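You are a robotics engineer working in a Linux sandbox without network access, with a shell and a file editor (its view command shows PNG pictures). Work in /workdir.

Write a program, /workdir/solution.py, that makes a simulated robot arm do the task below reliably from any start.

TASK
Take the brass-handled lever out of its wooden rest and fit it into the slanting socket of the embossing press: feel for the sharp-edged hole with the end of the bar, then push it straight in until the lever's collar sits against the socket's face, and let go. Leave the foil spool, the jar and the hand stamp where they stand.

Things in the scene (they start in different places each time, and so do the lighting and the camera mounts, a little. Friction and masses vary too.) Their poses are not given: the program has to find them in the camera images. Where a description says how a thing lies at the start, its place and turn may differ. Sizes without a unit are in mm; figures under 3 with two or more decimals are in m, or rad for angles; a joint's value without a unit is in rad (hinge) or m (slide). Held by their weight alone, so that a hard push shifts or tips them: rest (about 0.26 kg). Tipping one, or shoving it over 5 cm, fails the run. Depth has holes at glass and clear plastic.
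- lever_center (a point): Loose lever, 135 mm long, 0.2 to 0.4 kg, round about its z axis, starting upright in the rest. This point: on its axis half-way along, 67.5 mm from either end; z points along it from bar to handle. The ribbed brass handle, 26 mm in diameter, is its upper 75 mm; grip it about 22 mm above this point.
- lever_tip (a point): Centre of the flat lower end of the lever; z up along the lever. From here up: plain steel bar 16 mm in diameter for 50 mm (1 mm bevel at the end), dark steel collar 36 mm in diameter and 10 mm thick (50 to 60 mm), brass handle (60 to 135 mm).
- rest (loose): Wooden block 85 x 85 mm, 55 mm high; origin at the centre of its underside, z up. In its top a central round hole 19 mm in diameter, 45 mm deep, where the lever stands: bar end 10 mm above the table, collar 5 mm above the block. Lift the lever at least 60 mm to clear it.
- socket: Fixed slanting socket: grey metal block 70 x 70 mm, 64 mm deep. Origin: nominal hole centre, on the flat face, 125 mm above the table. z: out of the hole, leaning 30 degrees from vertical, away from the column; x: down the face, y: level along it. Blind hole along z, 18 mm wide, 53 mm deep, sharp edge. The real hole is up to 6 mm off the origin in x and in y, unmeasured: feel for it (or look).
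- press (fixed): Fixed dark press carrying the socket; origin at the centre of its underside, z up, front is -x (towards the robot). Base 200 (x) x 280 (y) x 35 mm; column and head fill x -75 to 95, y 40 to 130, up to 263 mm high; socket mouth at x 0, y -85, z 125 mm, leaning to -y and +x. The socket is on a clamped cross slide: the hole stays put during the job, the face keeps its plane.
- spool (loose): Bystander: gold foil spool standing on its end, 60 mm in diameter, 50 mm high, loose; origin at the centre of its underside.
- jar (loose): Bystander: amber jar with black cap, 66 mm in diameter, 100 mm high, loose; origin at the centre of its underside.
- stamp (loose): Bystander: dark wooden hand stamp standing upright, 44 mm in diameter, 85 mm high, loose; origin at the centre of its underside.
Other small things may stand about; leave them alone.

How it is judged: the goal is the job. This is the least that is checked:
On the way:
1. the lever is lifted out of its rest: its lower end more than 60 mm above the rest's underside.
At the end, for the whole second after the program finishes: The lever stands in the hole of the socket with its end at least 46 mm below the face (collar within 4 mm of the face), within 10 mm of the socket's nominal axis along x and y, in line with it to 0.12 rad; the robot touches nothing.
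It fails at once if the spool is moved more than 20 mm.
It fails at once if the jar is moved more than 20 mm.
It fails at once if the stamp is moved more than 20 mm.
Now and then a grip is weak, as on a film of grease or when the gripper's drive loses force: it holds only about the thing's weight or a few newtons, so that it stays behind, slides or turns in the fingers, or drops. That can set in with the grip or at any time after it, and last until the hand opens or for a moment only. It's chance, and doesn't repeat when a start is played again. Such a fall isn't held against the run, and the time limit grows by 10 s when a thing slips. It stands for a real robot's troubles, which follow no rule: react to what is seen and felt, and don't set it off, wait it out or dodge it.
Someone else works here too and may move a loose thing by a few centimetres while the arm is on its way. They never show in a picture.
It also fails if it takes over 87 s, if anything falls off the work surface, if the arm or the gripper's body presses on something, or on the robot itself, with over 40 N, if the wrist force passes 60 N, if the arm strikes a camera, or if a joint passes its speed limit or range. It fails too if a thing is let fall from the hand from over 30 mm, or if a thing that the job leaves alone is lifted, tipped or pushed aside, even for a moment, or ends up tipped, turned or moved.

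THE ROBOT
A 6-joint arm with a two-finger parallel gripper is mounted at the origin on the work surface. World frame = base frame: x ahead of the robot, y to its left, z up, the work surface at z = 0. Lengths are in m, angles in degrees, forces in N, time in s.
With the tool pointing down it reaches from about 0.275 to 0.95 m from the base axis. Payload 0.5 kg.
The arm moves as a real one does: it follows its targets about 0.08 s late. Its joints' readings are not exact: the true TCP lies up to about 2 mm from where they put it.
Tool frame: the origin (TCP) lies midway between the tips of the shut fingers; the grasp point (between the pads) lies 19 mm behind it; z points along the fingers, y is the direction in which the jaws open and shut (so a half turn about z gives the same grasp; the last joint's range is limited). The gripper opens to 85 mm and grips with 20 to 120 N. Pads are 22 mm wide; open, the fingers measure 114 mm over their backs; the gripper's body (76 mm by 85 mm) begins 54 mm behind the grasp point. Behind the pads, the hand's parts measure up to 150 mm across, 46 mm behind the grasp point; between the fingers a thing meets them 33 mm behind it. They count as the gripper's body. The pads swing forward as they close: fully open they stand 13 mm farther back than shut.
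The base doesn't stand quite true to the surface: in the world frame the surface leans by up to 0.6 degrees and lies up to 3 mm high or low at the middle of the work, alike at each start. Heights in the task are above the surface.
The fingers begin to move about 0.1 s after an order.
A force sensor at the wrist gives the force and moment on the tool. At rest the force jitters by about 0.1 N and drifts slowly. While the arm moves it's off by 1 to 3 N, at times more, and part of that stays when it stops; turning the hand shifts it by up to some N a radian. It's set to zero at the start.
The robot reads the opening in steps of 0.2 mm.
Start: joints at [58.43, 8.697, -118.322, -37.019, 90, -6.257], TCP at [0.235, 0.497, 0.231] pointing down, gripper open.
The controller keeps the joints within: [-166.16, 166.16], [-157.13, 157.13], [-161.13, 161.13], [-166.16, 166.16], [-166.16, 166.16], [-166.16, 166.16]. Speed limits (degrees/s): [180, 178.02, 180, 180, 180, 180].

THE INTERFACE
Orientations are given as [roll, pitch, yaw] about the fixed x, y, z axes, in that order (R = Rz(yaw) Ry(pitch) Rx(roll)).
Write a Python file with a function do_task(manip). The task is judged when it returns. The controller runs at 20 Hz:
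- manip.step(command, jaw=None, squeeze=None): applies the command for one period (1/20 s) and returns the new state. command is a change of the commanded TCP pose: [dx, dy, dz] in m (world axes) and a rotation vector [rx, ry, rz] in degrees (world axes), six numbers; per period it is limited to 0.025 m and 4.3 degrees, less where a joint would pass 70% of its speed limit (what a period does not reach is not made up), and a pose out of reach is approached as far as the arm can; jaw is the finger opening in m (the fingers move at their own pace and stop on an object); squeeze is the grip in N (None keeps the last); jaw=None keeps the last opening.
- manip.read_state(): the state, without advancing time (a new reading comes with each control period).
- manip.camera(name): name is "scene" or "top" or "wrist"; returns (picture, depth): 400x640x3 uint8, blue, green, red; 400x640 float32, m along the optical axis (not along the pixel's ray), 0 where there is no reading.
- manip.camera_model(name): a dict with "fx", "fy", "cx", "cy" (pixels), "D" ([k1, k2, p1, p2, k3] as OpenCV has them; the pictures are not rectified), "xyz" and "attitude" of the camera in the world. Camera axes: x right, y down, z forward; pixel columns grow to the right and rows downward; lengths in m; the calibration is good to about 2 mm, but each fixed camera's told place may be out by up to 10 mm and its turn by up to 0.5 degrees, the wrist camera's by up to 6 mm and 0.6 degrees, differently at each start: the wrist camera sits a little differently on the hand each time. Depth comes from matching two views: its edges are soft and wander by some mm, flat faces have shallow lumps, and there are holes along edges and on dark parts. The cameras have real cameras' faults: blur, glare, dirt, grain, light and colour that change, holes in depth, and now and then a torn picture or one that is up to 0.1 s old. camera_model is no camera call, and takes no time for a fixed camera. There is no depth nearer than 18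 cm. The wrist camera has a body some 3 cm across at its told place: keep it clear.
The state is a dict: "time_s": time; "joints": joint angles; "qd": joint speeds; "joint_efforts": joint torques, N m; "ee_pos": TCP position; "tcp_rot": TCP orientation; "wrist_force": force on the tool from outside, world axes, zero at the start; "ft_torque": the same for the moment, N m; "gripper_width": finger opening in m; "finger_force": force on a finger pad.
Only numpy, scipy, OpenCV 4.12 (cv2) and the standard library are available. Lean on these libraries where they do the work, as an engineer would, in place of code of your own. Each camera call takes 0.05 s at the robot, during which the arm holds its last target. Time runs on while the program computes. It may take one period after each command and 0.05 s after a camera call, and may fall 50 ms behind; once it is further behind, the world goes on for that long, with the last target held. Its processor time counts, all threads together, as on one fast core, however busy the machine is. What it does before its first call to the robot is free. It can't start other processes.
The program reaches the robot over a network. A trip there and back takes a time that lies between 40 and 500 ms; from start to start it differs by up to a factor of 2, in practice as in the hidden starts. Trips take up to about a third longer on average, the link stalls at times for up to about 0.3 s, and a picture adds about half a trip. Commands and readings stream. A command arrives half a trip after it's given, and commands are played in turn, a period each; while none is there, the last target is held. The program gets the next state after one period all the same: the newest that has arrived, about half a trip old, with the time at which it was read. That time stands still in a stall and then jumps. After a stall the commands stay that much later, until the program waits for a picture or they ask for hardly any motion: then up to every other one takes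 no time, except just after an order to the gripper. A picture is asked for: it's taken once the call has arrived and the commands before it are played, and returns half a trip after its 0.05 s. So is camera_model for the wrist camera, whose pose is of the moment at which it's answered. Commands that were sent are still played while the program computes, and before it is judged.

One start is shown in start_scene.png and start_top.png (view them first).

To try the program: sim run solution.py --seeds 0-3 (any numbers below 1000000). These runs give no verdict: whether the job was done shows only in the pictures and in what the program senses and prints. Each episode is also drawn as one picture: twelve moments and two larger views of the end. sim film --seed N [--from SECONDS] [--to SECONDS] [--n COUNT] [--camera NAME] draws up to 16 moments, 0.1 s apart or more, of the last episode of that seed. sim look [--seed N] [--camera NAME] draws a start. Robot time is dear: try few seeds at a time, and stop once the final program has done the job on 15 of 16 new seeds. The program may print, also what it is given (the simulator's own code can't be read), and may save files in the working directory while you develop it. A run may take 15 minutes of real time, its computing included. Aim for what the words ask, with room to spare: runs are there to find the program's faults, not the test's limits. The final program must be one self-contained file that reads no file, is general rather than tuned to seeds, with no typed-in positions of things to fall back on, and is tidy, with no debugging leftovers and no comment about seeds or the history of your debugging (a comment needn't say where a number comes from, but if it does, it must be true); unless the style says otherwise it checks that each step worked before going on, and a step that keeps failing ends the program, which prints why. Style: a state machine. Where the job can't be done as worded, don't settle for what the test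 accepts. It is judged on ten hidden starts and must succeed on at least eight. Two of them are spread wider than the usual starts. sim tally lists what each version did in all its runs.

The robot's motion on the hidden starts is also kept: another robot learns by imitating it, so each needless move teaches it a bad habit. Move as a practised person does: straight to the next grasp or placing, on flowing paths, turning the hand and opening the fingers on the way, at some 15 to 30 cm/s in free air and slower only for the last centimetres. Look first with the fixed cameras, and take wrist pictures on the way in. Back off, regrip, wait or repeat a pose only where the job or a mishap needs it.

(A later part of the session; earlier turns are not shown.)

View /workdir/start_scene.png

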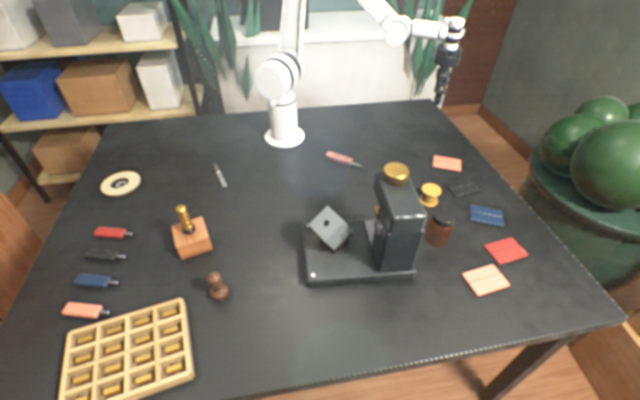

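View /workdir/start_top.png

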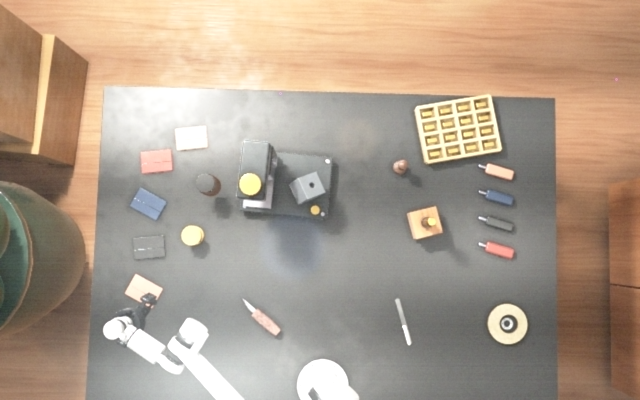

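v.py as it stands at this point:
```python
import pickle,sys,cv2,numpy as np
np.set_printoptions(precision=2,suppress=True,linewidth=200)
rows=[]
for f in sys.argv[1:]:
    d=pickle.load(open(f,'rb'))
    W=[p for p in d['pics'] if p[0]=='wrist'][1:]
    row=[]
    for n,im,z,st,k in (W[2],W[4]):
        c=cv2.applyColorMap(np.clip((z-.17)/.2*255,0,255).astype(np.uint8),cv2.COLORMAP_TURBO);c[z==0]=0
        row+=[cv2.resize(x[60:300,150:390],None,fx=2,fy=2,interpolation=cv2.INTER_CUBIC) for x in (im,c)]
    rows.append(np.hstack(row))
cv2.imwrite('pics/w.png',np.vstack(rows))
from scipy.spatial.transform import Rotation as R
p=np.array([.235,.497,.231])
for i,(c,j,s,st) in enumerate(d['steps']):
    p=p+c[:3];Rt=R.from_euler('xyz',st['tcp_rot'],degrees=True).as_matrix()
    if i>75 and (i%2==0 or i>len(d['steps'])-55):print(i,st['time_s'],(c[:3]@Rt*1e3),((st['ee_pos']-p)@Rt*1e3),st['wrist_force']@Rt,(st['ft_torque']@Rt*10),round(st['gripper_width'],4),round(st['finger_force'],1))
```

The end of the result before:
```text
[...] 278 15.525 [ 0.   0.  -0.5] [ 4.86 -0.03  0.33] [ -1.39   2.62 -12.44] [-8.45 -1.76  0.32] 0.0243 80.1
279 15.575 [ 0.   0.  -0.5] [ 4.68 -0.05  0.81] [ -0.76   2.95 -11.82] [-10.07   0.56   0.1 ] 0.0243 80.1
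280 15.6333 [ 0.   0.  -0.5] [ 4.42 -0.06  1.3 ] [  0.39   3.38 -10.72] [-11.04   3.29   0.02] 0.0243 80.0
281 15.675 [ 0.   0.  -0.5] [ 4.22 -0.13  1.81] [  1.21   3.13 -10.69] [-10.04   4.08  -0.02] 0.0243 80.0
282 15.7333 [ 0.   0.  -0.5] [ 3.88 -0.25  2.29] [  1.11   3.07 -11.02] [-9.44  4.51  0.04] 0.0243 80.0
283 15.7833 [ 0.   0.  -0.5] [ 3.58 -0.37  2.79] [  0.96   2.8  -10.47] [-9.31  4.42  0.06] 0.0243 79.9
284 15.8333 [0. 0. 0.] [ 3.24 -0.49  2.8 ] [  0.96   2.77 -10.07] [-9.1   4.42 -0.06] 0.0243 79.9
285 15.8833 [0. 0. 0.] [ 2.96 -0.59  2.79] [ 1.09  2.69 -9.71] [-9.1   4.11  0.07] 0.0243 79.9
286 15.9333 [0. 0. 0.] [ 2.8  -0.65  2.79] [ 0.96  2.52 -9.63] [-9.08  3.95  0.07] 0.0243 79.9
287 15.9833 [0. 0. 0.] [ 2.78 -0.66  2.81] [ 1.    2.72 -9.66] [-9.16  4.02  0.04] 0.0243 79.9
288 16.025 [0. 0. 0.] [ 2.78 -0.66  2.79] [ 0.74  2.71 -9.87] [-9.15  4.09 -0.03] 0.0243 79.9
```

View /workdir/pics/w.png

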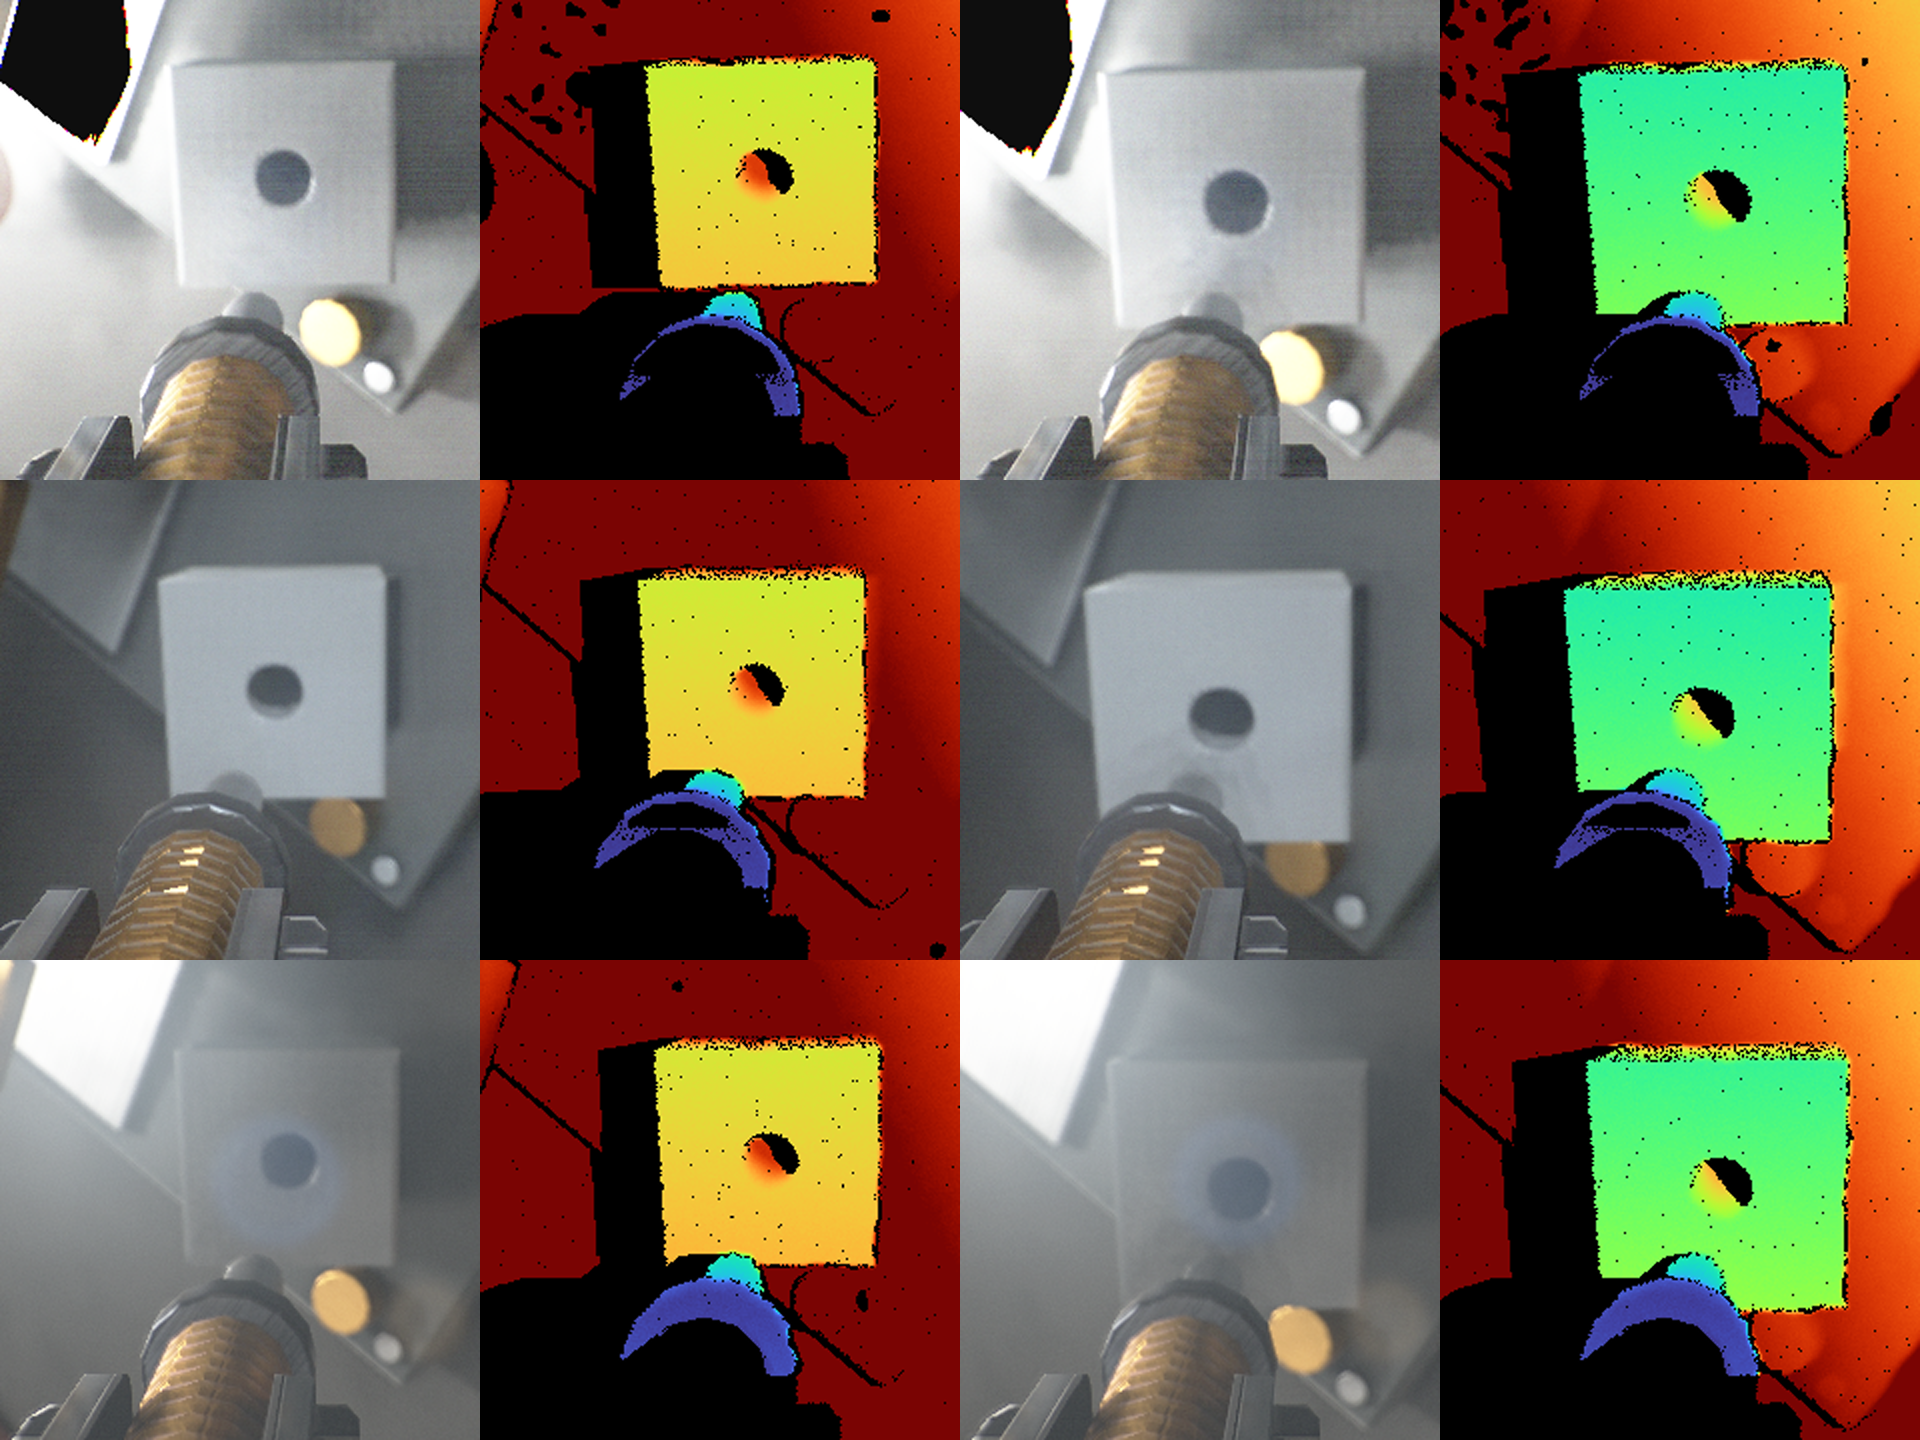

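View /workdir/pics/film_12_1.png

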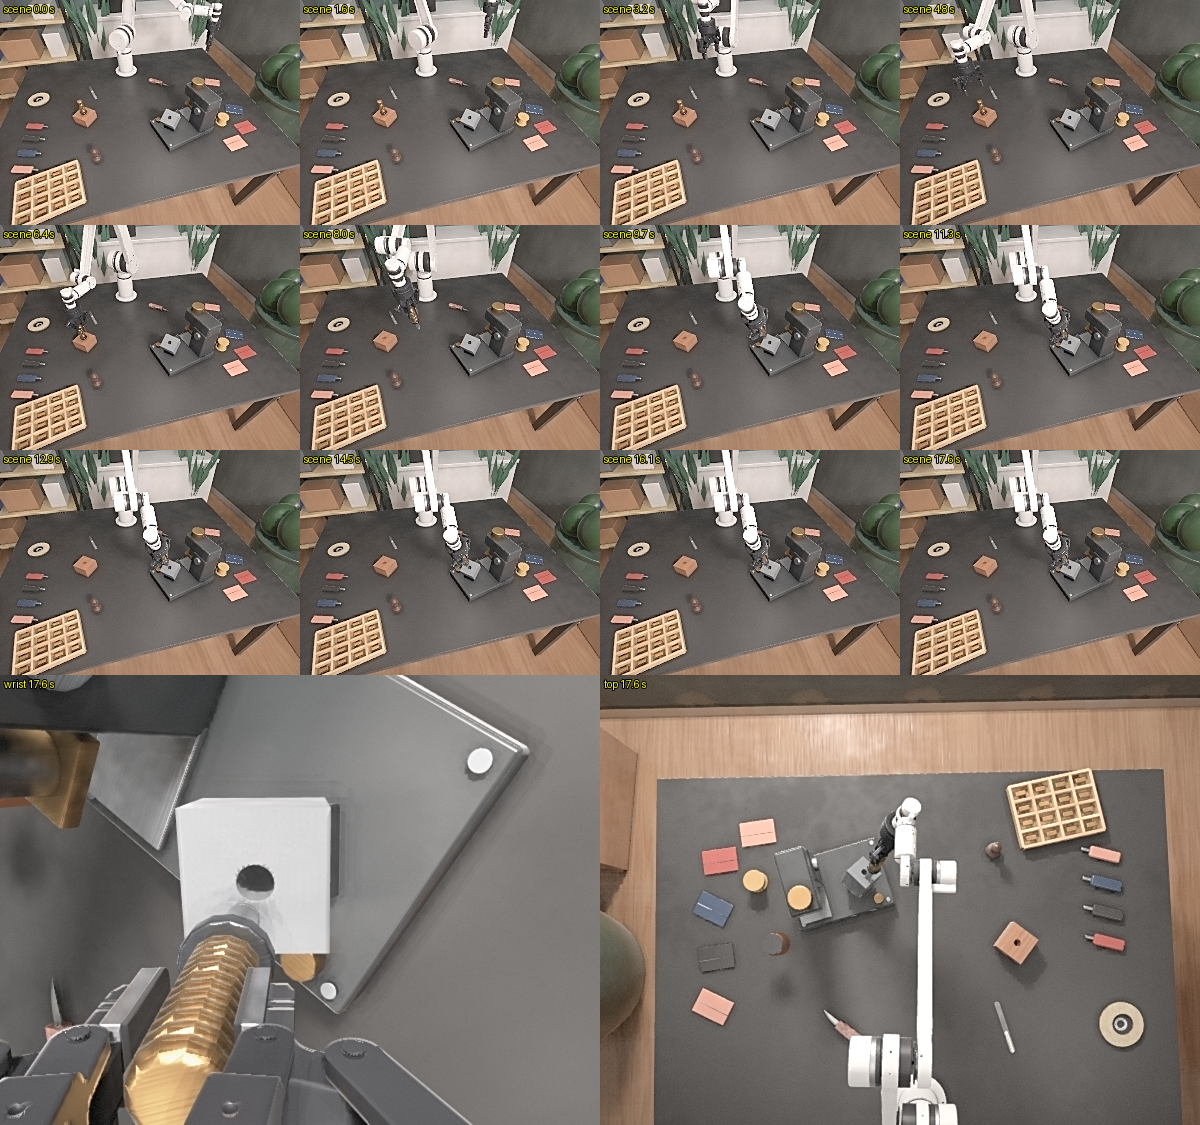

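```bash
cd /workdir; cat > p1.py <<'E'
"""Take the lever out of its rest and fit it into the press's slanting socket.

The fixed cameras give the rough places of press and lever. The wrist camera measures the lever
just before the grasp, and the bar's end and the hole together just before the insertion. The
wrist force tells whether the bar went in and when the collar is home. The job is run by the
state machine `Job`. Lengths are in m, angles in rad, forces in N.
"""
from typing import NamedTuple

import cv2
import numpy as np
from scipy import ndimage, optimize
from scipy.spatial import cKDTree
from scipy.spatial.transform import Rotation
from scipy.special import expit

DT = 0.05
EX, EY, UP = np.eye(3)

# Lever, measured along its axis from the bar's end.
LEVER_LENGTH = 0.135
BAR_LENGTH = 0.050
LEVER_PARTS = ((0.0, 0.055, 0.008), (0.050, 0.060, 0.0178), (0.055, 0.135, 0.0126))  # from, to, radius
GRIP_AT = 0.097         # this point of the handle's axis is gripped ...
GRIP_BACK = 0.006       # ... this far behind the fingertips, so the handle's end clears the links
REST_HEIGHT = 0.055
STANDING_TOP = 0.145

# Press, in its own frame.
BASE_HALF = np.array([0.100, 0.140])
BASE_HEIGHT = 0.035
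HEAD_CENTRE = np.array([0.010, 0.085])
HEAD_HALF = np.array([0.085, 0.045])
HEAD_HEIGHT = 0.263
MOUTH = np.array([0.0, -0.085, 0.125])
SOCKET_TILT = np.radians(30)
SOCKET_BEARING = np.radians(-60)
FACE_HALF = 0.035
HOLE_RADIUS = 0.009


class Failure(Exception):
    """The job can't go on; the message says why."""


# ---------------------------------------------------------------- geometry

def unit(v):
    return v / np.linalg.norm(v)


def across(v, axis):
    """The part of v that is square to the unit vector axis."""
    return v - np.multiply.outer(v @ axis, axis)


def angle_between(a, b):
    return np.arccos(np.clip(a @ b, -1, 1))


def turn(rotvec):
    return Rotation.from_rotvec(rotvec).as_matrix()


def heading(angle):
    return np.array([np.cos(angle), np.sin(angle), 0.0])


def axes(z, x):
    """The rotation with this z axis whose x axis comes nearest to x."""
    x = unit(across(x, z))
    return np.column_stack([x, np.cross(z, x), z])


def box_distance(points, half):
    """Signed distance from a box about the origin."""
    d = np.abs(points) - half
    return np.linalg.norm(np.maximum(d, 0), axis=-1) + np.minimum(d.max(axis=-1), 0)


def thin_out(points, most):
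    return points[::len(points) // most + 1]


def fit_plane(points, tolerances):
    """Coefficients of z = a x + b y + c, fitted to ever closer inliers."""
    design = np.c_[points[:, :2], np.ones(len(points))]
    plane = np.array([0, 0, np.median(points[:, 2])])
    for tolerance in tolerances:
        near = np.abs(design @ plane - points[:, 2]) < tolerance
        plane = np.linalg.lstsq(design[near], points[near, 2], rcond=None)[0]
    return plane


class Pose(NamedTuple):
    p: np.ndarray
    R: np.ndarray

    @classmethod
    def from_degrees(cls, xyz, angles):
        return cls(np.array(xyz, float), Rotation.from_euler("xyz", angles, degrees=True).as_matrix())

    def to_world(self, points):
        return points @ self.R.T + self.p

    def to_local(self, points):
        return (points - self.p) @ self.R

    def shifted(self, offset):
        return Pose(self.p + offset, self.R)


class Lever(NamedTuple):
    tip: np.ndarray
    axis: np.ndarray

    def at(self, length):
        return self.tip + length * self.axis

    def in_frame(self, pose):
        return Lever(pose.to_local(self.tip), self.axis @ pose.R)

    def distance(self, points):
        """Signed distance of points from the lever's surface."""
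        d = points - self.tip
        along = d @ self.axis
        radial = np.linalg.norm(across(d, self.axis), axis=-1)
        nearest = np.inf
        for start, end, radius in LEVER_PARTS:
            a, b = radial - radius, np.maximum(start - along, along - end)
            outside = np.hypot(np.maximum(a, 0), np.maximum(b, 0))
            nearest = np.minimum(nearest, outside + np.minimum(np.maximum(a, b), 0))
        return nearest


# ---------------------------------------------------------------- cameras

class Lens:
    """A camera's intrinsics, with the ray of each pixel."""

    def __init__(self, model):
        self.focal = model["fx"]
        self.K = np.array([[model["fx"], 0, model["cx"]], [0, model["fy"], model["cy"]], [0, 0, 1]])
        self.D = np.asarray(model["D"], float)
        pixels = np.dstack(np.meshgrid(np.arange(640.0), np.arange(400.0)))
        flat = cv2.undistortPoints(pixels.reshape(-1, 1, 2), self.K, self.D).reshape(pixels.shape)
        self.rays = np.dstack([flat, np.ones(flat.shape[:2])])

    def project(self, points):
        """Pixel positions of points given in the camera's frame."""
        xy = points[..., :2] / points[..., 2:]
        x, y = xy[..., 0], xy[..., 1]
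        k1, k2, p1, p2, k3 = self.D
        r2 = x * x + y * y
        radial = 1 + r2 * (k1 + r2 * (k2 + r2 * k3))
        bent = np.stack([x * radial + 2 * p1 * x * y + p2 * (r2 + 2 * x * x),
                         y * radial + 2 * p2 * x * y + p1 * (r2 + 2 * y * y)], axis=-1)
        return bent * self.K.diagonal()[:2] + self.K[:2, 2]


class View:
    """One picture with its depth as points in the world."""

    def __init__(self, lens, pose, picture, depth):
        self.lens, self.pose, self.picture, self.depth = lens, pose, picture, depth
        self.valid = depth > 0
        self.points = pose.to_world(lens.rays * depth[..., None])

    def over_table(self):
        x, y, z = np.moveaxis(self.points, -1, 0)
        return self.valid & (x > 0.1) & (x < 0.95) & (np.abs(y) < 0.7) & (z > -0.04) & (z < 0.3)

    def level(self):
        """Make z the height above the table, which takes out part of a fixed camera's error."""
        a, b, c = fit_plane(thin_out(self.points[self.over_table()], 5000), (0.03, 0.01, 0.005, 0.004))
        tilt = turn([-b, a, 0])
        pivot = np.array([self.pose.p[0], self.pose.p[1], 0.0])
        rise = a * pivot[0] + b * pivot[1] + c
        pose = Pose(self.pose.p - rise * UP, tilt @ self.pose.R)
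        pose = pose.shifted(across((np.eye(3) - tilt) @ (pivot - self.pose.p), UP))
        return View(self.lens, pose, self.picture, self.depth)

    def sample(self, image, points):
        """The image's values where the world points appear; 0 outside the picture."""
        uv = self.lens.project(self.pose.to_local(points))
        return ndimage.map_coordinates(image, [uv[..., 1], uv[..., 0]], order=0)


def correct_mount(lens, mount, depth):
    """Shift the wrist camera's told place until the open fingers appear where they are seen.

    The fingers are too near for depth, so their outline is that of the area without readings.
    """
    blank = cv2.morphologyEx((depth == 0).astype(np.uint8), cv2.MORPH_OPEN, np.ones((5, 5), np.uint8))
    labels, _ = ndimage.label(blank)
    fingers = np.isin(labels, np.setdiff1d(labels[-1], [0]))
    # Per finger, in the tool frame: a point on its upper outline, then one on its right outline.
    marks = np.array([[[0.011, -0.04265, -0.0145], [0.0025, -0.04265, -0.013]],
                      [[0.011, 0.050, -0.0145], [0.011, 0.050, -0.0175]]])
    seen = []
    for upper, right in lens.project(mount.to_local(marks)):
        column = int(upper[0]) - 45
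        top = np.median(fingers[:, column - 10:column + 10].argmax(axis=0))
        row = int(top + right[1] - upper[1])
        edge = column + np.median(fingers[row - 2:row + 3, column:].argmin(axis=1))
        seen.append([top - 0.5, edge - 0.5])

    def misfit(shift):
        uv = lens.project(mount.shifted(shift).to_local(marks))
        return (np.c_[uv[:, 0, 1], uv[:, 1, 0]] - seen).ravel()

    fit = optimize.least_squares(misfit, np.zeros(3), x_scale=0.001)
    if np.abs(fit.fun).max() > 4 or np.abs(fit.x).max() > 0.011:
        return None
    return mount.shifted(fit.x)


# ---------------------------------------------------------------- finding things

def find_press(points):
    """The press's x, y and yaw from levelled points: its head first, then the base's outline."""
    tall = points[np.abs(points[:, 2] - 0.245) < 0.025, :2]
    if len(tall) < 200:
        return None
    crowd = cKDTree(tall).query_ball_point(thin_out(tall, 100), 0.08, return_length=True)
    head = tall[np.linalg.norm(tall - thin_out(tall, 100)[crowd.argmax()], axis=1) < 0.13]
    long_side = np.linalg.eigh(np.cov(head.T))[1][:, 1]
    yaw = np.arctan(long_side[1] / long_side[0])
    origin = head.mean(axis=0) - turn(yaw * UP)[:2, :2] @ HEAD_CENTRE
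    near = points[np.linalg.norm(points[:, :2] - origin, axis=1) < 0.22]
    base = thin_out(near[np.abs(near[:, 2] - BASE_HEIGHT) < 0.012, :2], 2500)
    table = thin_out(near[near[:, 2] < 0.012, :2], 5000)

    def misfit(x):
        def outside(xy):
            return box_distance((xy - x[:2]) @ turn(x[2] * UP)[:2, :2], BASE_HALF) / 0.003
        return np.r_[expit(outside(base)), expit(-outside(table))]

    fit = optimize.least_squares(misfit, [*origin, yaw], x_scale=[0.01, 0.01, 0.1], ftol=1e-3)
    return fit.x if len(base) > 300 and np.mean(fit.fun[:len(base)] < 0.5) > 0.7 else None


def find_standing_lever(points, press):
    """The lever upright in its rest: a top of the right height amid the block's flat top."""
    points = points[box_distance(press.to_local(points)[:, :2], BASE_HALF) > 0.015]
    tops = points[np.abs(points[:, 2] - STANDING_TOP + 0.007) < 0.015, :2]
    block = points[np.abs(points[:, 2] - REST_HEIGHT) < 0.008, :2]
    if len(tops) < 8 or len(block) < 60:
        return None
    on_top = cKDTree(tops).query_ball_point(tops, 0.015, return_length=True)
    on_block = cKDTree(block).query_ball_point(tops, 0.05, return_length=True)
    best = np.argmax(on_top * on_block)
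    if on_top[best] < 8 or on_block[best] < 60:
        return None
    centre = np.median(tops[np.linalg.norm(tops - tops[best], axis=1) < 0.025], axis=0)
    return Lever(np.r_[centre, STANDING_TOP - LEVER_LENGTH], UP)


def fit_lever(points, guess, noise):
    """Move the guess until its surface runs through the points."""
    frame = axes(guess.axis, np.eye(3)[np.abs(guess.axis).argmin()])

    def lever(x):
        axis = unit(frame @ [x[3] / BAR_LENGTH, x[4] / BAR_LENGTH, 1])
        return Lever(guess.at(BAR_LENGTH) + x[:3] - BAR_LENGTH * axis, axis)

    def misfit(x):
        return np.r_[lever(x).distance(points), 0.02 * x]

    fit = optimize.least_squares(misfit, np.zeros(5), loss="soft_l1", f_scale=noise, x_scale=0.001,
                                 ftol=1e-3, max_nfev=25)
    return lever(fit.x)


def agreement(view, lever, points, noise):
    """Near 1 if the points lie on the lever and the camera nowhere sees through it."""
    core = lever.tip + np.outer(np.linspace(0.004, LEVER_LENGTH - 0.004, 40), lever.axis)
    aside = unit(np.cross(lever.axis, lever.tip - view.pose.p))
    half_width = np.maximum(-lever.distance(core) - 2 * noise, 0)[:, None] * aside
    core = np.vstack([core, core + half_width, core - half_width])
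    seen_through = view.sample(view.depth, core) > view.pose.to_local(core)[:, 2] + 2 * noise
    return np.mean(np.abs(lever.distance(points)) < 2 * noise) - 2 * seen_through.mean()


def slender_things(view):
    """Point sets of what stands out from its background, is narrow, and is of the lever's size."""
    distance = np.median(view.depth[view.over_table()])
    pixel = distance / view.lens.focal
    last_valid = np.maximum.accumulate(np.where(view.valid, np.arange(640), 0), axis=1)
    filled = cv2.medianBlur(np.take_along_axis(view.depth, last_valid, axis=1), 3)
    size = int(0.035 / pixel) * 2 + 1
    relief = cv2.morphologyEx(filled, cv2.MORPH_BLACKHAT, np.ones((size, size), np.uint8))
    mask = (relief > 0.009) & view.over_table()
    labels, _ = ndimage.label(ndimage.binary_closing(mask))
    for label, window in enumerate(ndimage.find_objects(labels), 1):
        points = view.points[window][(labels[window] == label) & mask[window]]
        if 0.0005 < len(points) * pixel ** 2 < 0.009:
            yield thin_out(points, 500)


def find_lever(view, noise, expected=None):
    """The lever in whatever pose, or None. Near an expected pose, only that place is searched."""
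    best, best_score = None, 0.6
    for points in slender_things(view):
        centre = points.mean(axis=0)
        if expected is not None and np.linalg.norm(centre - expected.at(GRIP_AT)) > 0.12:
            continue
        guesses = []
        if expected is not None:
            along = points @ expected.axis
            end = np.percentile(along, 95)
            middle = across(points[along > end - 0.01].mean(axis=0), expected.axis)
            guesses.append(Lever(middle + (end - LEVER_LENGTH) * expected.axis, expected.axis))
        long_side = np.linalg.eigh(np.cov(points.T))[1][:, 2]
        inside = centre + 0.008 * unit(centre - view.pose.p)
        for axis in (long_side, -long_side):
            end = np.percentile((points - inside) @ axis, 98)
            guesses.append(Lever(inside + (end - LEVER_LENGTH) * axis, axis))
        for guess in guesses:
            lever = fit_lever(points, guess, noise)
            score = agreement(view, lever, points, noise)
            if score > best_score:
                best, best_score = lever, score
            if score > 0.85:
                return best
    return best


def find_hole(view, socket):
    """The socket's pose with its origin on the real hole, starting from a rough pose; or None."""
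    local = socket.to_local(view.points[view.valid])
    local = local[box_distance(local, np.array([0.055, 0.055, 0.03])) < 0]
    if len(local) < 2000:
        return None
    counts, edges = np.histogram(local[:, 2], np.arange(-0.03, 0.031, 0.003))
    level = edges[counts.argmax()] + 0.0015
    face = thin_out(local[np.abs(local[:, 2] - level) < 0.005], 4000)
    a, b, c = fit_plane(face, (0.004, 0.002, 0.0012))
    plane = Pose(socket.to_world(c * UP), axes(socket.R @ unit(np.array([-a, -b, 1])), socket.R[:, 0]))
    if angle_between(plane.R[:, 2], socket.R[:, 2]) > 0.12:
        return None

    # A map of the face, seen square on. Glare takes the depth away but is no hole.
    cell = 0.0004
    ticks = np.arange(-0.05, 0.05, cell)
    grid = plane.to_world(np.dstack([*np.meshgrid(ticks, ticks, indexing="ij"), np.zeros((len(ticks),) * 2)]))
    height = plane.to_local(view.points)[..., 2]
    glare = ~view.valid & (view.picture.min(axis=2) > 235)
    solid = view.sample((view.valid & (np.abs(height) < 0.0012) | glare).astype(np.float32), grid)
    sunk = view.sample((view.valid & (height < -0.0012)).astype(np.float32), grid)

    reach = np.arange(-40, 41) * cell
    radius = np.hypot(*np.meshgrid(reach, reach))
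    disc, ring = radius < HOLE_RADIUS, (radius > HOLE_RADIUS) & (radius < HOLE_RADIUS + 0.006)
    score = (cv2.filter2D(solid, -1, ring / ring.sum() - disc / disc.sum())
             + 0.2 * cv2.filter2D(sunk, -1, disc / disc.sum() - ring / ring.sum()))
    if score.max() < 0.6:
        return None
    centre = ticks[list(np.unravel_index(score.argmax(), score.shape))]

    solid = cv2.medianBlur(solid, 3)
    rim = np.argwhere(cv2.morphologyEx(solid, cv2.MORPH_GRADIENT, np.ones((3, 3), np.uint8)) > 0)
    rim = ticks[rim]
    rim = rim[np.abs(np.linalg.norm(rim - centre, axis=1) - HOLE_RADIUS) < 0.0015]
    fit = optimize.least_squares(lambda x: np.linalg.norm(rim - x, axis=1) - HOLE_RADIUS, centre,
                                 loss="soft_l1", f_scale=cell, x_scale=0.001)
    return Pose(plane.to_world(np.r_[fit.x, 0]), plane.R)


def find_held_lever(view, tool, socket, expected):
    """The lever in the tool frame, allowing for its having slid or turned between the pads."""
    points = view.points[view.valid]
    points = tool.to_local(points[socket.to_local(points)[:, 2] > 0.004])
    points = points[(np.abs(points[:, 1]) < 0.024) & (np.linalg.norm(points, axis=1) < 0.15)]
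    if len(points) < 150:
        return None
    points = thin_out(points, 800)

    def share_on(lever, tolerance):
        return np.mean(np.abs(lever.distance(points)) < tolerance)

    lever = fit_lever(points, expected, 0.0005)
    if share_on(lever, 0.001) < 0.8:
        few, pivot = thin_out(points, 80), -GRIP_BACK * UP
        tilts = [turn(angle * EY) @ expected.axis for angle in np.radians(np.arange(-48, 49, 3))]
        guesses = [Lever(pivot + aside * np.cross(EY, axis) - length * axis, axis) for axis in tilts
                   for length in np.arange(0.085, 0.14, 0.006) for aside in (-0.005, 0, 0.005)]
        guesses.sort(key=lambda g: np.minimum(np.abs(g.distance(few)), 0.005).sum())
        lever = max([lever] + [fit_lever(points, g, 0.0005) for g in guesses[:3]],
                    key=lambda fitted: share_on(fitted, 0.001))
    if share_on(lever, 0.0015) < 0.7:
        return None
    along = (points[np.abs(lever.distance(points)) < 0.0015] - lever.tip) @ lever.axis
    if np.mean(along > BAR_LENGTH) < 0.1:       # no collar in range: go by where the bar ends
        lever = Lever(lever.at(np.percentile(along, 1) - 0.001), lever.axis)
    return lever
E
cat > t1.py <<'E'
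from p1 import *
import pickle,glob,time
np.set_printoptions(precision=2,suppress=True,linewidth=200)
def tp(st): return Pose.from_degrees(st['ee_pos'],st['tcp_rot'])
for f in sorted(glob.glob('data/g*')):
    d=pickle.load(open(f,'rb'))
    for n in ('scene','top'):
        m=d[n+'_m'];L=Lens(m);t=time.time();v=View(L,Pose.from_degrees(m['xyz'],m['attitude']),*d[n]).level()
        P=v.points[v.over_table()];x=find_press(P);pr=Pose(np.r_[x[:2],0],turn(x[2]*UP));l=find_standing_lever(P,pr);t1=time.time()
        g=find_lever(v,.0025)
        print(n,x*[1e3,1e3,57.3],l.tip*1e3,fit_plane(P,(.03,.01,.004))*1e3,g and (g.tip*1e3,g.axis),round(t1-t,2),round(time.time()-t1,2))
for f in ['data/r17191498.pkl','data/r17192728.pkl','data/r17191123.pkl']:
    d=pickle.load(open(f,'rb'));m,st=d['models']['wrist'];L=Lens(m);c=Pose.from_degrees(m['xyz'],m['attitude']);T=tp(st)
    mount=Pose(T.to_local(c.p),T.R.T@c.R);W=[p for p in d['pics'] if p[0]=='wrist']
    mm=correct_mount(L,mount,W[0][2]);print((mm.p-mount.p)*1e3)
    def view(p):
        T=tp(p[3]);return View(L,Pose(T.to_world(mm.p),T.R@mm.R),p[1],p[2]),T
    m=d['models']['top'][0];v=View(Lens(m),Pose.from_degrees(m['xyz'],m['attitude']),*d['pics'][1][1:3]).level()
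    P=v.points[v.over_table()];x=find_press(P);pr=Pose(np.r_[x[:2],0],turn(x[2]*UP));l=find_standing_lever(P,pr)
    t=time.time();v,T=view(W[1]);g=find_lever(v,.0007,l);print('lever',g.at(.135)*1e3,g.axis*57.3,time.time()-t)
    h=heading(x[2]+SOCKET_BEARING);S=Pose(pr.to_world(MOUTH),axes(h*.5+UP*.866025,h))
    for w in W[3:6]:
        t=time.time();v,T=view(w);H=find_hole(v,S);t1=time.time();l=find_held_lever(v,T,H,Lever(np.array([0,0,.091]),-UP))
        print('hole',H.p*1e3,H.R[:,2]@S.R*57.3,'held',l.tip*1e3,l.at(.09)*1e3,l.axis*57.3,round(t1-t,3),round(time.time()-t1,3),'gap',H.to_local(T.to_world(l.tip))*1e3)
    v,T=view(W[6]);print('contact',H.to_local(T.to_world(l.tip))*1e3)
E
OMP_NUM_THREADS=1 python3 t1.py
```

```text
scene [601.75 133.84 -16.35] [ 567.83 -278.28   10.  ] [ 0.33 -0.22 -0.05] (array([241.4 , 251.51,   5.38]), array([-0.63, -0.77,  0.05])) 0.08 0.2
top [613.83 137.58 -17.34] [ 570.85 -280.67   10.  ] [ 0.68 -0.03 -0.13] (array([ 847.38, -125.32,  -35.4 ]), array([-0.92, -0.3 ,  0.26])) 0.07 0.12
scene [624.76 216.12  15.4 ] [ 456.83 -289.59   10.  ] [ 0.1  -0.19  0.07] (array([  98.68, -634.49,   -1.17]), array([1.  , 0.05, 0.03])) 0.07 0.11
top [614.16 234.74  15.5 ] [ 442.26 -268.13   10.  ] [ 0.25 -0.19  0.13] (array([ 853.28, -711.74,   -7.95]), array([-0.98,  0.21,  0.04])) 0.06 0.07
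scene [543.41  52.56 -14.19] [ 511.1  -262.32   10.  ] [-0.23 -0.22  0.38] (array([649.59, 131.29, -44.03]), array([-0.  , -0.04,  1.  ])) 0.04 0.19
top [559.65  50.02 -14.32] [ 519.14 -267.19   10.  ] [ 0.46  0.16 -0.06] (array([ 806.22, -146.1 ,   -9.07]), array([ 1.  , -0.05,  0.04])) 0.06 0.06
scene [484.19 115.08   3.02] [ 458.71 -284.65   10.  ] [ 0.14 -0.23  0.06] (array([ 310.64, -641.15,   -5.6 ]), array([-0.99,  0.11,  0.05])) 0.06 0.18
top [482.15 104.51   3.45] [ 451.5  -292.23   10.  ] [ 0.25 -1.02  0.21] (array([373.2 , -87.02, -28.63]), array([0.32, 0.75, 0.58])) 0.05 0.32
scene [582.69 168.27 -13.59] [ 574.19 -235.52   10.  ] [ 0.28 -0.3  -0.04] (array([ 734.88, -237.42,  -39.89]), array([-0.05, -0.03,  1.  ])) 0.06 0.18
top [580.84 173.15 -14.53] [ 558.03 -232.53   10.  ] [ 1.79 -0.39 -0.83] (array([509.3 ,  57.56,  33.53]), array([ 0.96, -0.24, -0.12])) 0.05 0.17
scene [556.96  51.23  -6.98] [ 381.16 -358.55   10.  ] [-0.13 -0.39  0.24] (array([ 144.3 , -678.89,   -9.86]), array([0.13, 0.99, 0.1 ])) 0.06 0.09
top [556.76  57.49  -7.28] [ 368.27 -346.93   10.  ] [-0.22 -0.1   0.3 ] (array([ 945.13, -287.28,  -53.32]), array([-0.11,  0.92,  0.38])) 0.05 0.04
[ 3.95 -1.02  1.58]
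Traceback (most recent call last):
  File "/workdir/t1.py", line 20, in <module>
    t=time.time();v,T=view(W[1]);g=find_lever(v,.0007,l);print('lever',g.at(.135)*1e3,g.axis*57.3,time.time()-t)
                                                                       ^^^^
AttributeError: 'NoneType' object has no attribute 'at'
```

```bash
cd /workdir; python3 - <<'E'
s=open('p1.py').read()
a=s.index('        a, b, c = fit_plane(thin_out(self.points');b=s.index('        return View(self.lens, pose')
s=s[:a]+'''        a, b, c = fit_plane(thin_out(self.points[self.over_table()], 5000), (0.03, 0.01, 0.005, 0.004))
        tilt = turn([-b, a, 0])
        pose = Pose(tilt @ (self.pose.p - c * UP), tilt @ self.pose.R)
'''+s[b:]
s=s.replace("Make z the height above the table, which takes out part of a fixed camera's error.","The same view with z as the height above the table.")
open('p1.py','w').write(s)
E
cat > t2.py <<'E'
from p1 import *
import pickle
def tp(st): return Pose.from_degrees(st['ee_pos'],st['tcp_rot'])
np.set_printoptions(precision=3,suppress=True,linewidth=200)
d=pickle.load(open('data/r17191498.pkl','rb'));m,st=d['models']['wrist'];L=Lens(m);c=Pose.from_degrees(m['xyz'],m['attitude']);T=tp(st)
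mount=Pose(T.to_local(c.p),T.R.T@c.R);W=[p for p in d['pics'] if p[0]=='wrist'];mm=correct_mount(L,mount,W[0][2])
p=W[1];T=tp(p[3]);v=View(L,Pose(T.to_world(mm.p),T.R@mm.R),p[1],p[2])
im=p[1].copy()
for P in slender_things(v):
    print(len(P),P.mean(0),P.min(0),P.max(0))
    for u in L.project(v.pose.to_local(P)): cv2.circle(im,tuple(u.astype(int)),1,(255,0,0))
    l=fit_lever(P,Lever(np.array([.5688,-.2808,.01]),UP),.0007);print(l,agreement(v,l,P,.0007),np.percentile(l.distance(P),[5,25,50,75,95])*1e3)
cv2.imwrite('pics/w.png',im)
E
python3 t2.py
```

View /workdir/pics/w.png

```text
490 [ 0.577 -0.284  0.072] [ 0.505 -0.344  0.012] [ 0.627 -0.224  0.148]
Lever(tip=array([ 0.586, -0.286,  0.006]), axis=array([-0.146,  0.038,  0.989])) -0.002040816326530623 [-1.491  3.853 11.544 22.349 37.19 ]
378 [ 0.622 -0.52   0.013] [ 0.602 -0.546  0.009] [ 0.639 -0.491  0.016]
Lever(tip=array([ 0.623, -0.524, -0.037]), axis=array([-0.051,  0.129,  0.99 ])) 0.0177248677248677 [-3.984 -1.275 -0.145  1.333  8.549]
431 [ 0.534 -0.54   0.012] [ 0.508 -0.585  0.007] [ 0.554 -0.491  0.015]
Lever(tip=array([ 0.535, -0.559, -0.039]), axis=array([-0.027,  0.339,  0.94 ])) -0.9875870069605568 [-4.195 -1.831  2.499 10.726 27.171]
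444 [ 0.45  -0.551  0.011] [ 0.419 -0.603  0.005] [ 0.469 -0.492  0.014]
Lever(tip=array([ 0.462, -0.497, -0.001]), axis=array([-0.235, -0.94 ,  0.246])) -0.4711711711711712 [-6.383 -3.205 -0.885  2.093  5.583]
```

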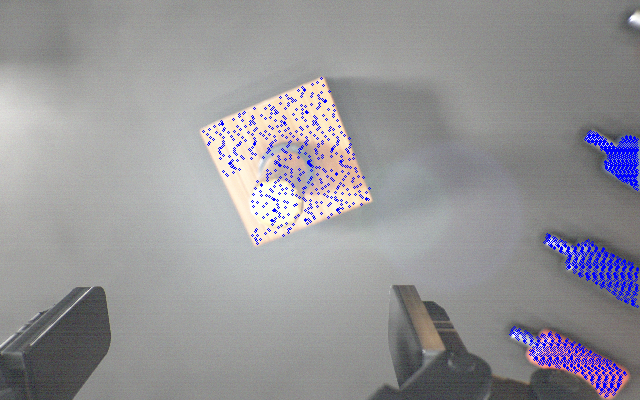

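```bash
cd /workdir; python3 - <<'E'
s=open('p1.py').read()
a=s.index('def agreement(');b=s.index('def find_hole(')
s=s[:a]+'''def find_lever_end_on(view, expected):
    """The lever near a pose in which the wrist camera faces the handle's end; or None."""
    end = Pose(expected.at(LEVER_LENGTH), axes(expected.axis, view.pose.R[:, 0]))
    points = view.points[view.valid]
    local = end.to_local(points)
    near = (np.linalg.norm(local[:, :2], axis=1) < 0.09) & (local[:, 2] > -0.08) & (local[:, 2] < 0.055)
    points, local = points[near], local[near]
    high = thin_out(local[local[:, 2] > -0.02], 1500)
    if len(high) < 200:
        return None
    tree = cKDTree(high * [1, 1, 4])
    top = high[tree.query_ball_point(tree.data, 0.011, return_length=True).argmax()]
    disc = high[(np.abs(high[:, 2] - top[2]) < 0.003) & (np.linalg.norm(high - top, axis=1) < 0.022)]
    lever = Lever(end.to_world(disc.mean(axis=0)) - LEVER_LENGTH * expected.axis, expected.axis)
    points = points[(lever.distance(points) < 0.008) & ((points - lever.tip) @ lever.axis > BAR_LENGTH + 0.004)]
    if len(points) < 600:
        return None
    points = thin_out(points, 800)
    lever = fit_lever(points, lever, 0.0005)
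    return lever if np.mean(np.abs(lever.distance(points)) < 0.0015) > 0.75 else None


def slender_things(view, where):
    """Point sets of what stands out from its background, is narrow, and is of the lever's size."""
    pixel = np.median(view.depth[view.over_table()]) / view.lens.focal
    last_valid = np.maximum.accumulate(np.where(view.valid, np.arange(640), 0), axis=1)
    filled = cv2.medianBlur(np.take_along_axis(view.depth, last_valid, axis=1), 3)
    size = int(0.02 / pixel) * 2 + 3
    relief = cv2.morphologyEx(filled, cv2.MORPH_BLACKHAT, np.ones((size, size), np.uint8))
    mask = (relief > 0.009) & view.over_table() & where
    labels, _ = ndimage.label(ndimage.binary_closing(mask))
    for label, window in enumerate(ndimage.find_objects(labels), 1):
        points = view.points[window][(labels[window] == label) & mask[window]]
        if 0.0007 < len(points) * pixel ** 2 < 0.009:
            yield thin_out(points, 400)


def agreement(view, lever, noise):
    """Near 1 if the camera sees the lever's surface all along it, and lower ground beside it."""
    spine = lever.tip + np.outer(np.linspace(0.005, LEVER_LENGTH - 0.005, 40), lever.axis)
    aside = unit(np.cross(lever.axis, lever.tip - view.pose.p))
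    radius = np.where((spine - lever.tip) @ lever.axis < BAR_LENGTH, 0.008, 0.013)[:, None]

    def seen_at(offset):
        probes = np.vstack([spine + offset * aside, spine - offset * aside])
        seen = np.column_stack([view.sample(view.points[..., i], probes) for i in range(3)])
        read = view.sample(view.depth, probes) > 0
        return probes[read], seen[read]

    _, body = seen_at(0.45 * radius)
    probes, beside = seen_at(radius + 0.003 + 2 * noise)
    if min(len(body), len(beside)) < 30:
        return 0.0
    return np.mean(np.abs(lever.distance(body)) < 2 * noise) * np.mean(beside[:, 2] < probes[:, 2] - 0.005)


def find_lying_lever(view, where, noise):
    """The slender thing among the pixels `where` that is most like the lever, with its score."""
    best = (0.0, None)
    for points in slender_things(view, where):
        long_side = np.linalg.eigh(np.cov(points.T))[1][:, 2]
        inside = points.mean(axis=0) + 0.008 * unit(points.mean(axis=0) - view.pose.p)
        for axis in (long_side, -long_side):
            first, last = np.percentile((points - inside) @ axis, [1, 99])
            for tip in (first, last - LEVER_LENGTH):
                lever = fit_lever(points, Lever(inside + tip * axis, axis), noise)
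                best = max(best, (agreement(view, lever, noise), lever), key=lambda found: found[0])
    return best


'''+s[b:]
open('p1.py','w').write(s)
s=open('t1.py').read()
s=s.replace("g=find_lever(v,.0025)","sc,g=find_lying_lever(v,v.valid,.0025)").replace("fit_plane(P,(.03,.01,.004))*1e3,","round(sc,2),").replace("find_lever(v,.0007,l)","find_lever_end_on(v,l)")
open('t1.py','w').write(s)
E
OMP_NUM_THREADS=1 python3 t1.py
```

```text
scene [601.7  133.67 -16.36] [ 567.81 -278.32   10.  ] 0.71 (array([ 557.05, -280.9 ,  189.82]), array([ 0.03,  0.  , -1.  ])) 0.07 0.27
top [613.79 137.4  -17.13] [ 570.91 -280.67   10.  ] 0.72 (array([ 588.12, -229.83,    4.68]), array([-0.21, -0.15,  0.97])) 0.05 0.49
scene [624.82 216.38  15.41] [ 456.94 -289.55   10.  ] 0.54 (array([ 708.56, -232.42,  137.07]), array([ 0.07, -0.03, -1.  ])) 0.06 0.35
top [614.16 234.54  15.49] [ 442.3  -268.09   10.  ] 0.84 (array([ 496.31, -270.97,    9.51]), array([-0.31,  0.18,  0.93])) 0.04 0.58
scene [543.48  52.43 -14.28] [ 511.16 -262.27   10.  ] 0.5 (array([ 554.57, -269.03,    3.76]), array([-0.41,  0.07,  0.91])) 0.04 0.33
top [559.64  50.14 -14.32] [ 519.09 -267.23   10.  ] 0.71 (array([260.63, 254.39,  11.3 ]), array([-0.65, -0.76, -0.01])) 0.04 0.52
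scene [484.23 115.04   3.01] [ 458.75 -284.66   10.  ] 0.57 (array([ 713.98, -219.16,  135.99]), array([ 0.07, -0.01, -1.  ])) 0.04 0.27
top [482.1  104.49   3.41] [ 451.46 -292.19   10.  ] 0.94 (array([ 508.8 , -294.19,    3.94]), array([-0.31,  0.2 ,  0.93])) 0.04 0.52
scene [582.61 167.97 -13.63] [ 574.16 -235.52   10.  ] 0.52 (array([ 560.27, -238.9 ,   11.04]), array([0.05, 0.02, 1.  ])) 0.05 0.34
top [581.2  173.11 -14.55] [ 558.08 -232.54   10.  ] 0.71 (array([ 564.55, -239.22,  192.66]), array([-0.05,  0.  , -1.  ])) 0.05 0.58
scene [556.98  51.3   -6.99] [ 381.16 -358.55   10.  ] 0.54 (array([ 724.33, -243.64,  138.47]), array([ 0.08, -0.03, -1.  ])) 0.06 0.32
top [556.97  57.7   -7.27] [ 368.36 -346.93   10.  ] 0.79 (array([ 307.56, -358.36,   11.3 ]), array([0.36, 0.24, 0.9 ])) 0.05 0.63
[ 3.95 -1.02  1.58]
lever [ 567.36 -281.15  145.55] [-1.19 -0.37 57.29] 0.033982038497924805
hole [590.01  51.2  123.97] [ 0.18 -0.26 57.3 ] held [-0.73 -0.39 89.16] [-2.55 -0.16 -0.82] [ -1.16   0.15 -57.29] 0.055 0.013 gap [ -4.69 -27.45  59.54]
hole [589.73  51.06 123.91] [ 0.25 -0.18 57.3 ] held [-0.77 -0.16 89.11] [-2.56 -0.09 -0.87] [ -1.14   0.04 -57.29] 0.058 0.013 gap [ -4.67 -27.25  59.57]
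hole [590.09  50.74 123.76] [ 0.27 -0.16 57.3 ] held [-0.8   0.02 89.28] [-2.5  -0.39 -0.7 ] [ -1.08  -0.26 -57.29] 0.056 0.012 gap [ -4.74 -27.27  19.41]
contact [ -4.24 -25.98  -0.85]
[3.39 5.16 0.04]
lever [ 447.98 -289.31  144.55] [-1.17  0.21 57.29] 0.03832197189331055
hole [646.26 134.42 126.09] [-0.49 -0.43 57.3 ] held [-1.41  0.64 88.98] [-2.14  0.02 -1.01] [ -0.46  -0.4  -57.3 ] 0.058 0.015 gap [ -6.98 -16.78  57.54]
hole [645.93 134.52 126.08] [-0.46 -0.45 57.3 ] held [-1.25  0.74 89.18] [-2.54  0.65 -0.81] [ -0.82  -0.06 -57.29] 0.062 0.015 gap [ -6.32 -16.48  56.79]
hole [645.97 134.46 126.58] [-0.55 -0.5  57.3 ] held [-1.26  0.53 89.09] [-2.28  0.29 -0.91] [ -0.65  -0.15 -57.3 ] 0.058 0.013 gap [ -6.45 -17.24  14.14]
contact [ -5.97 -15.95  -0.43]
[ 5.26  0.02 -1.81]
lever [ 507.44 -271.24  144.81] [-1.03  0.48 57.29] 0.03518080711364746
hole [531.31 -36.64 123.12] [-0.67 -0.73 57.29] held [-1.11  0.19 89.41] [-3.24  0.6  -0.57] [ -1.36   0.26 -57.28] 0.061 0.018 gap [ -6.12 -20.69  59.1 ]
hole [531.29 -36.87 122.97] [-0.62 -0.77 57.29] held [-1.29  0.41 89.41] [-3.03  0.45 -0.57] [ -1.11   0.03 -57.29] 0.058 0.017 gap [ -6.21 -20.68  59.15]
hole [530.85 -36.55 123.31] [-0.67 -0.68 57.29] held [-1.4   0.39 89.35] [-2.9   0.6  -0.64] [ -0.95   0.13 -57.29] 0.061 0.017 gap [ -5.93 -20.58  18.69]
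contact [ -5.35 -19.29  -0.11]
```

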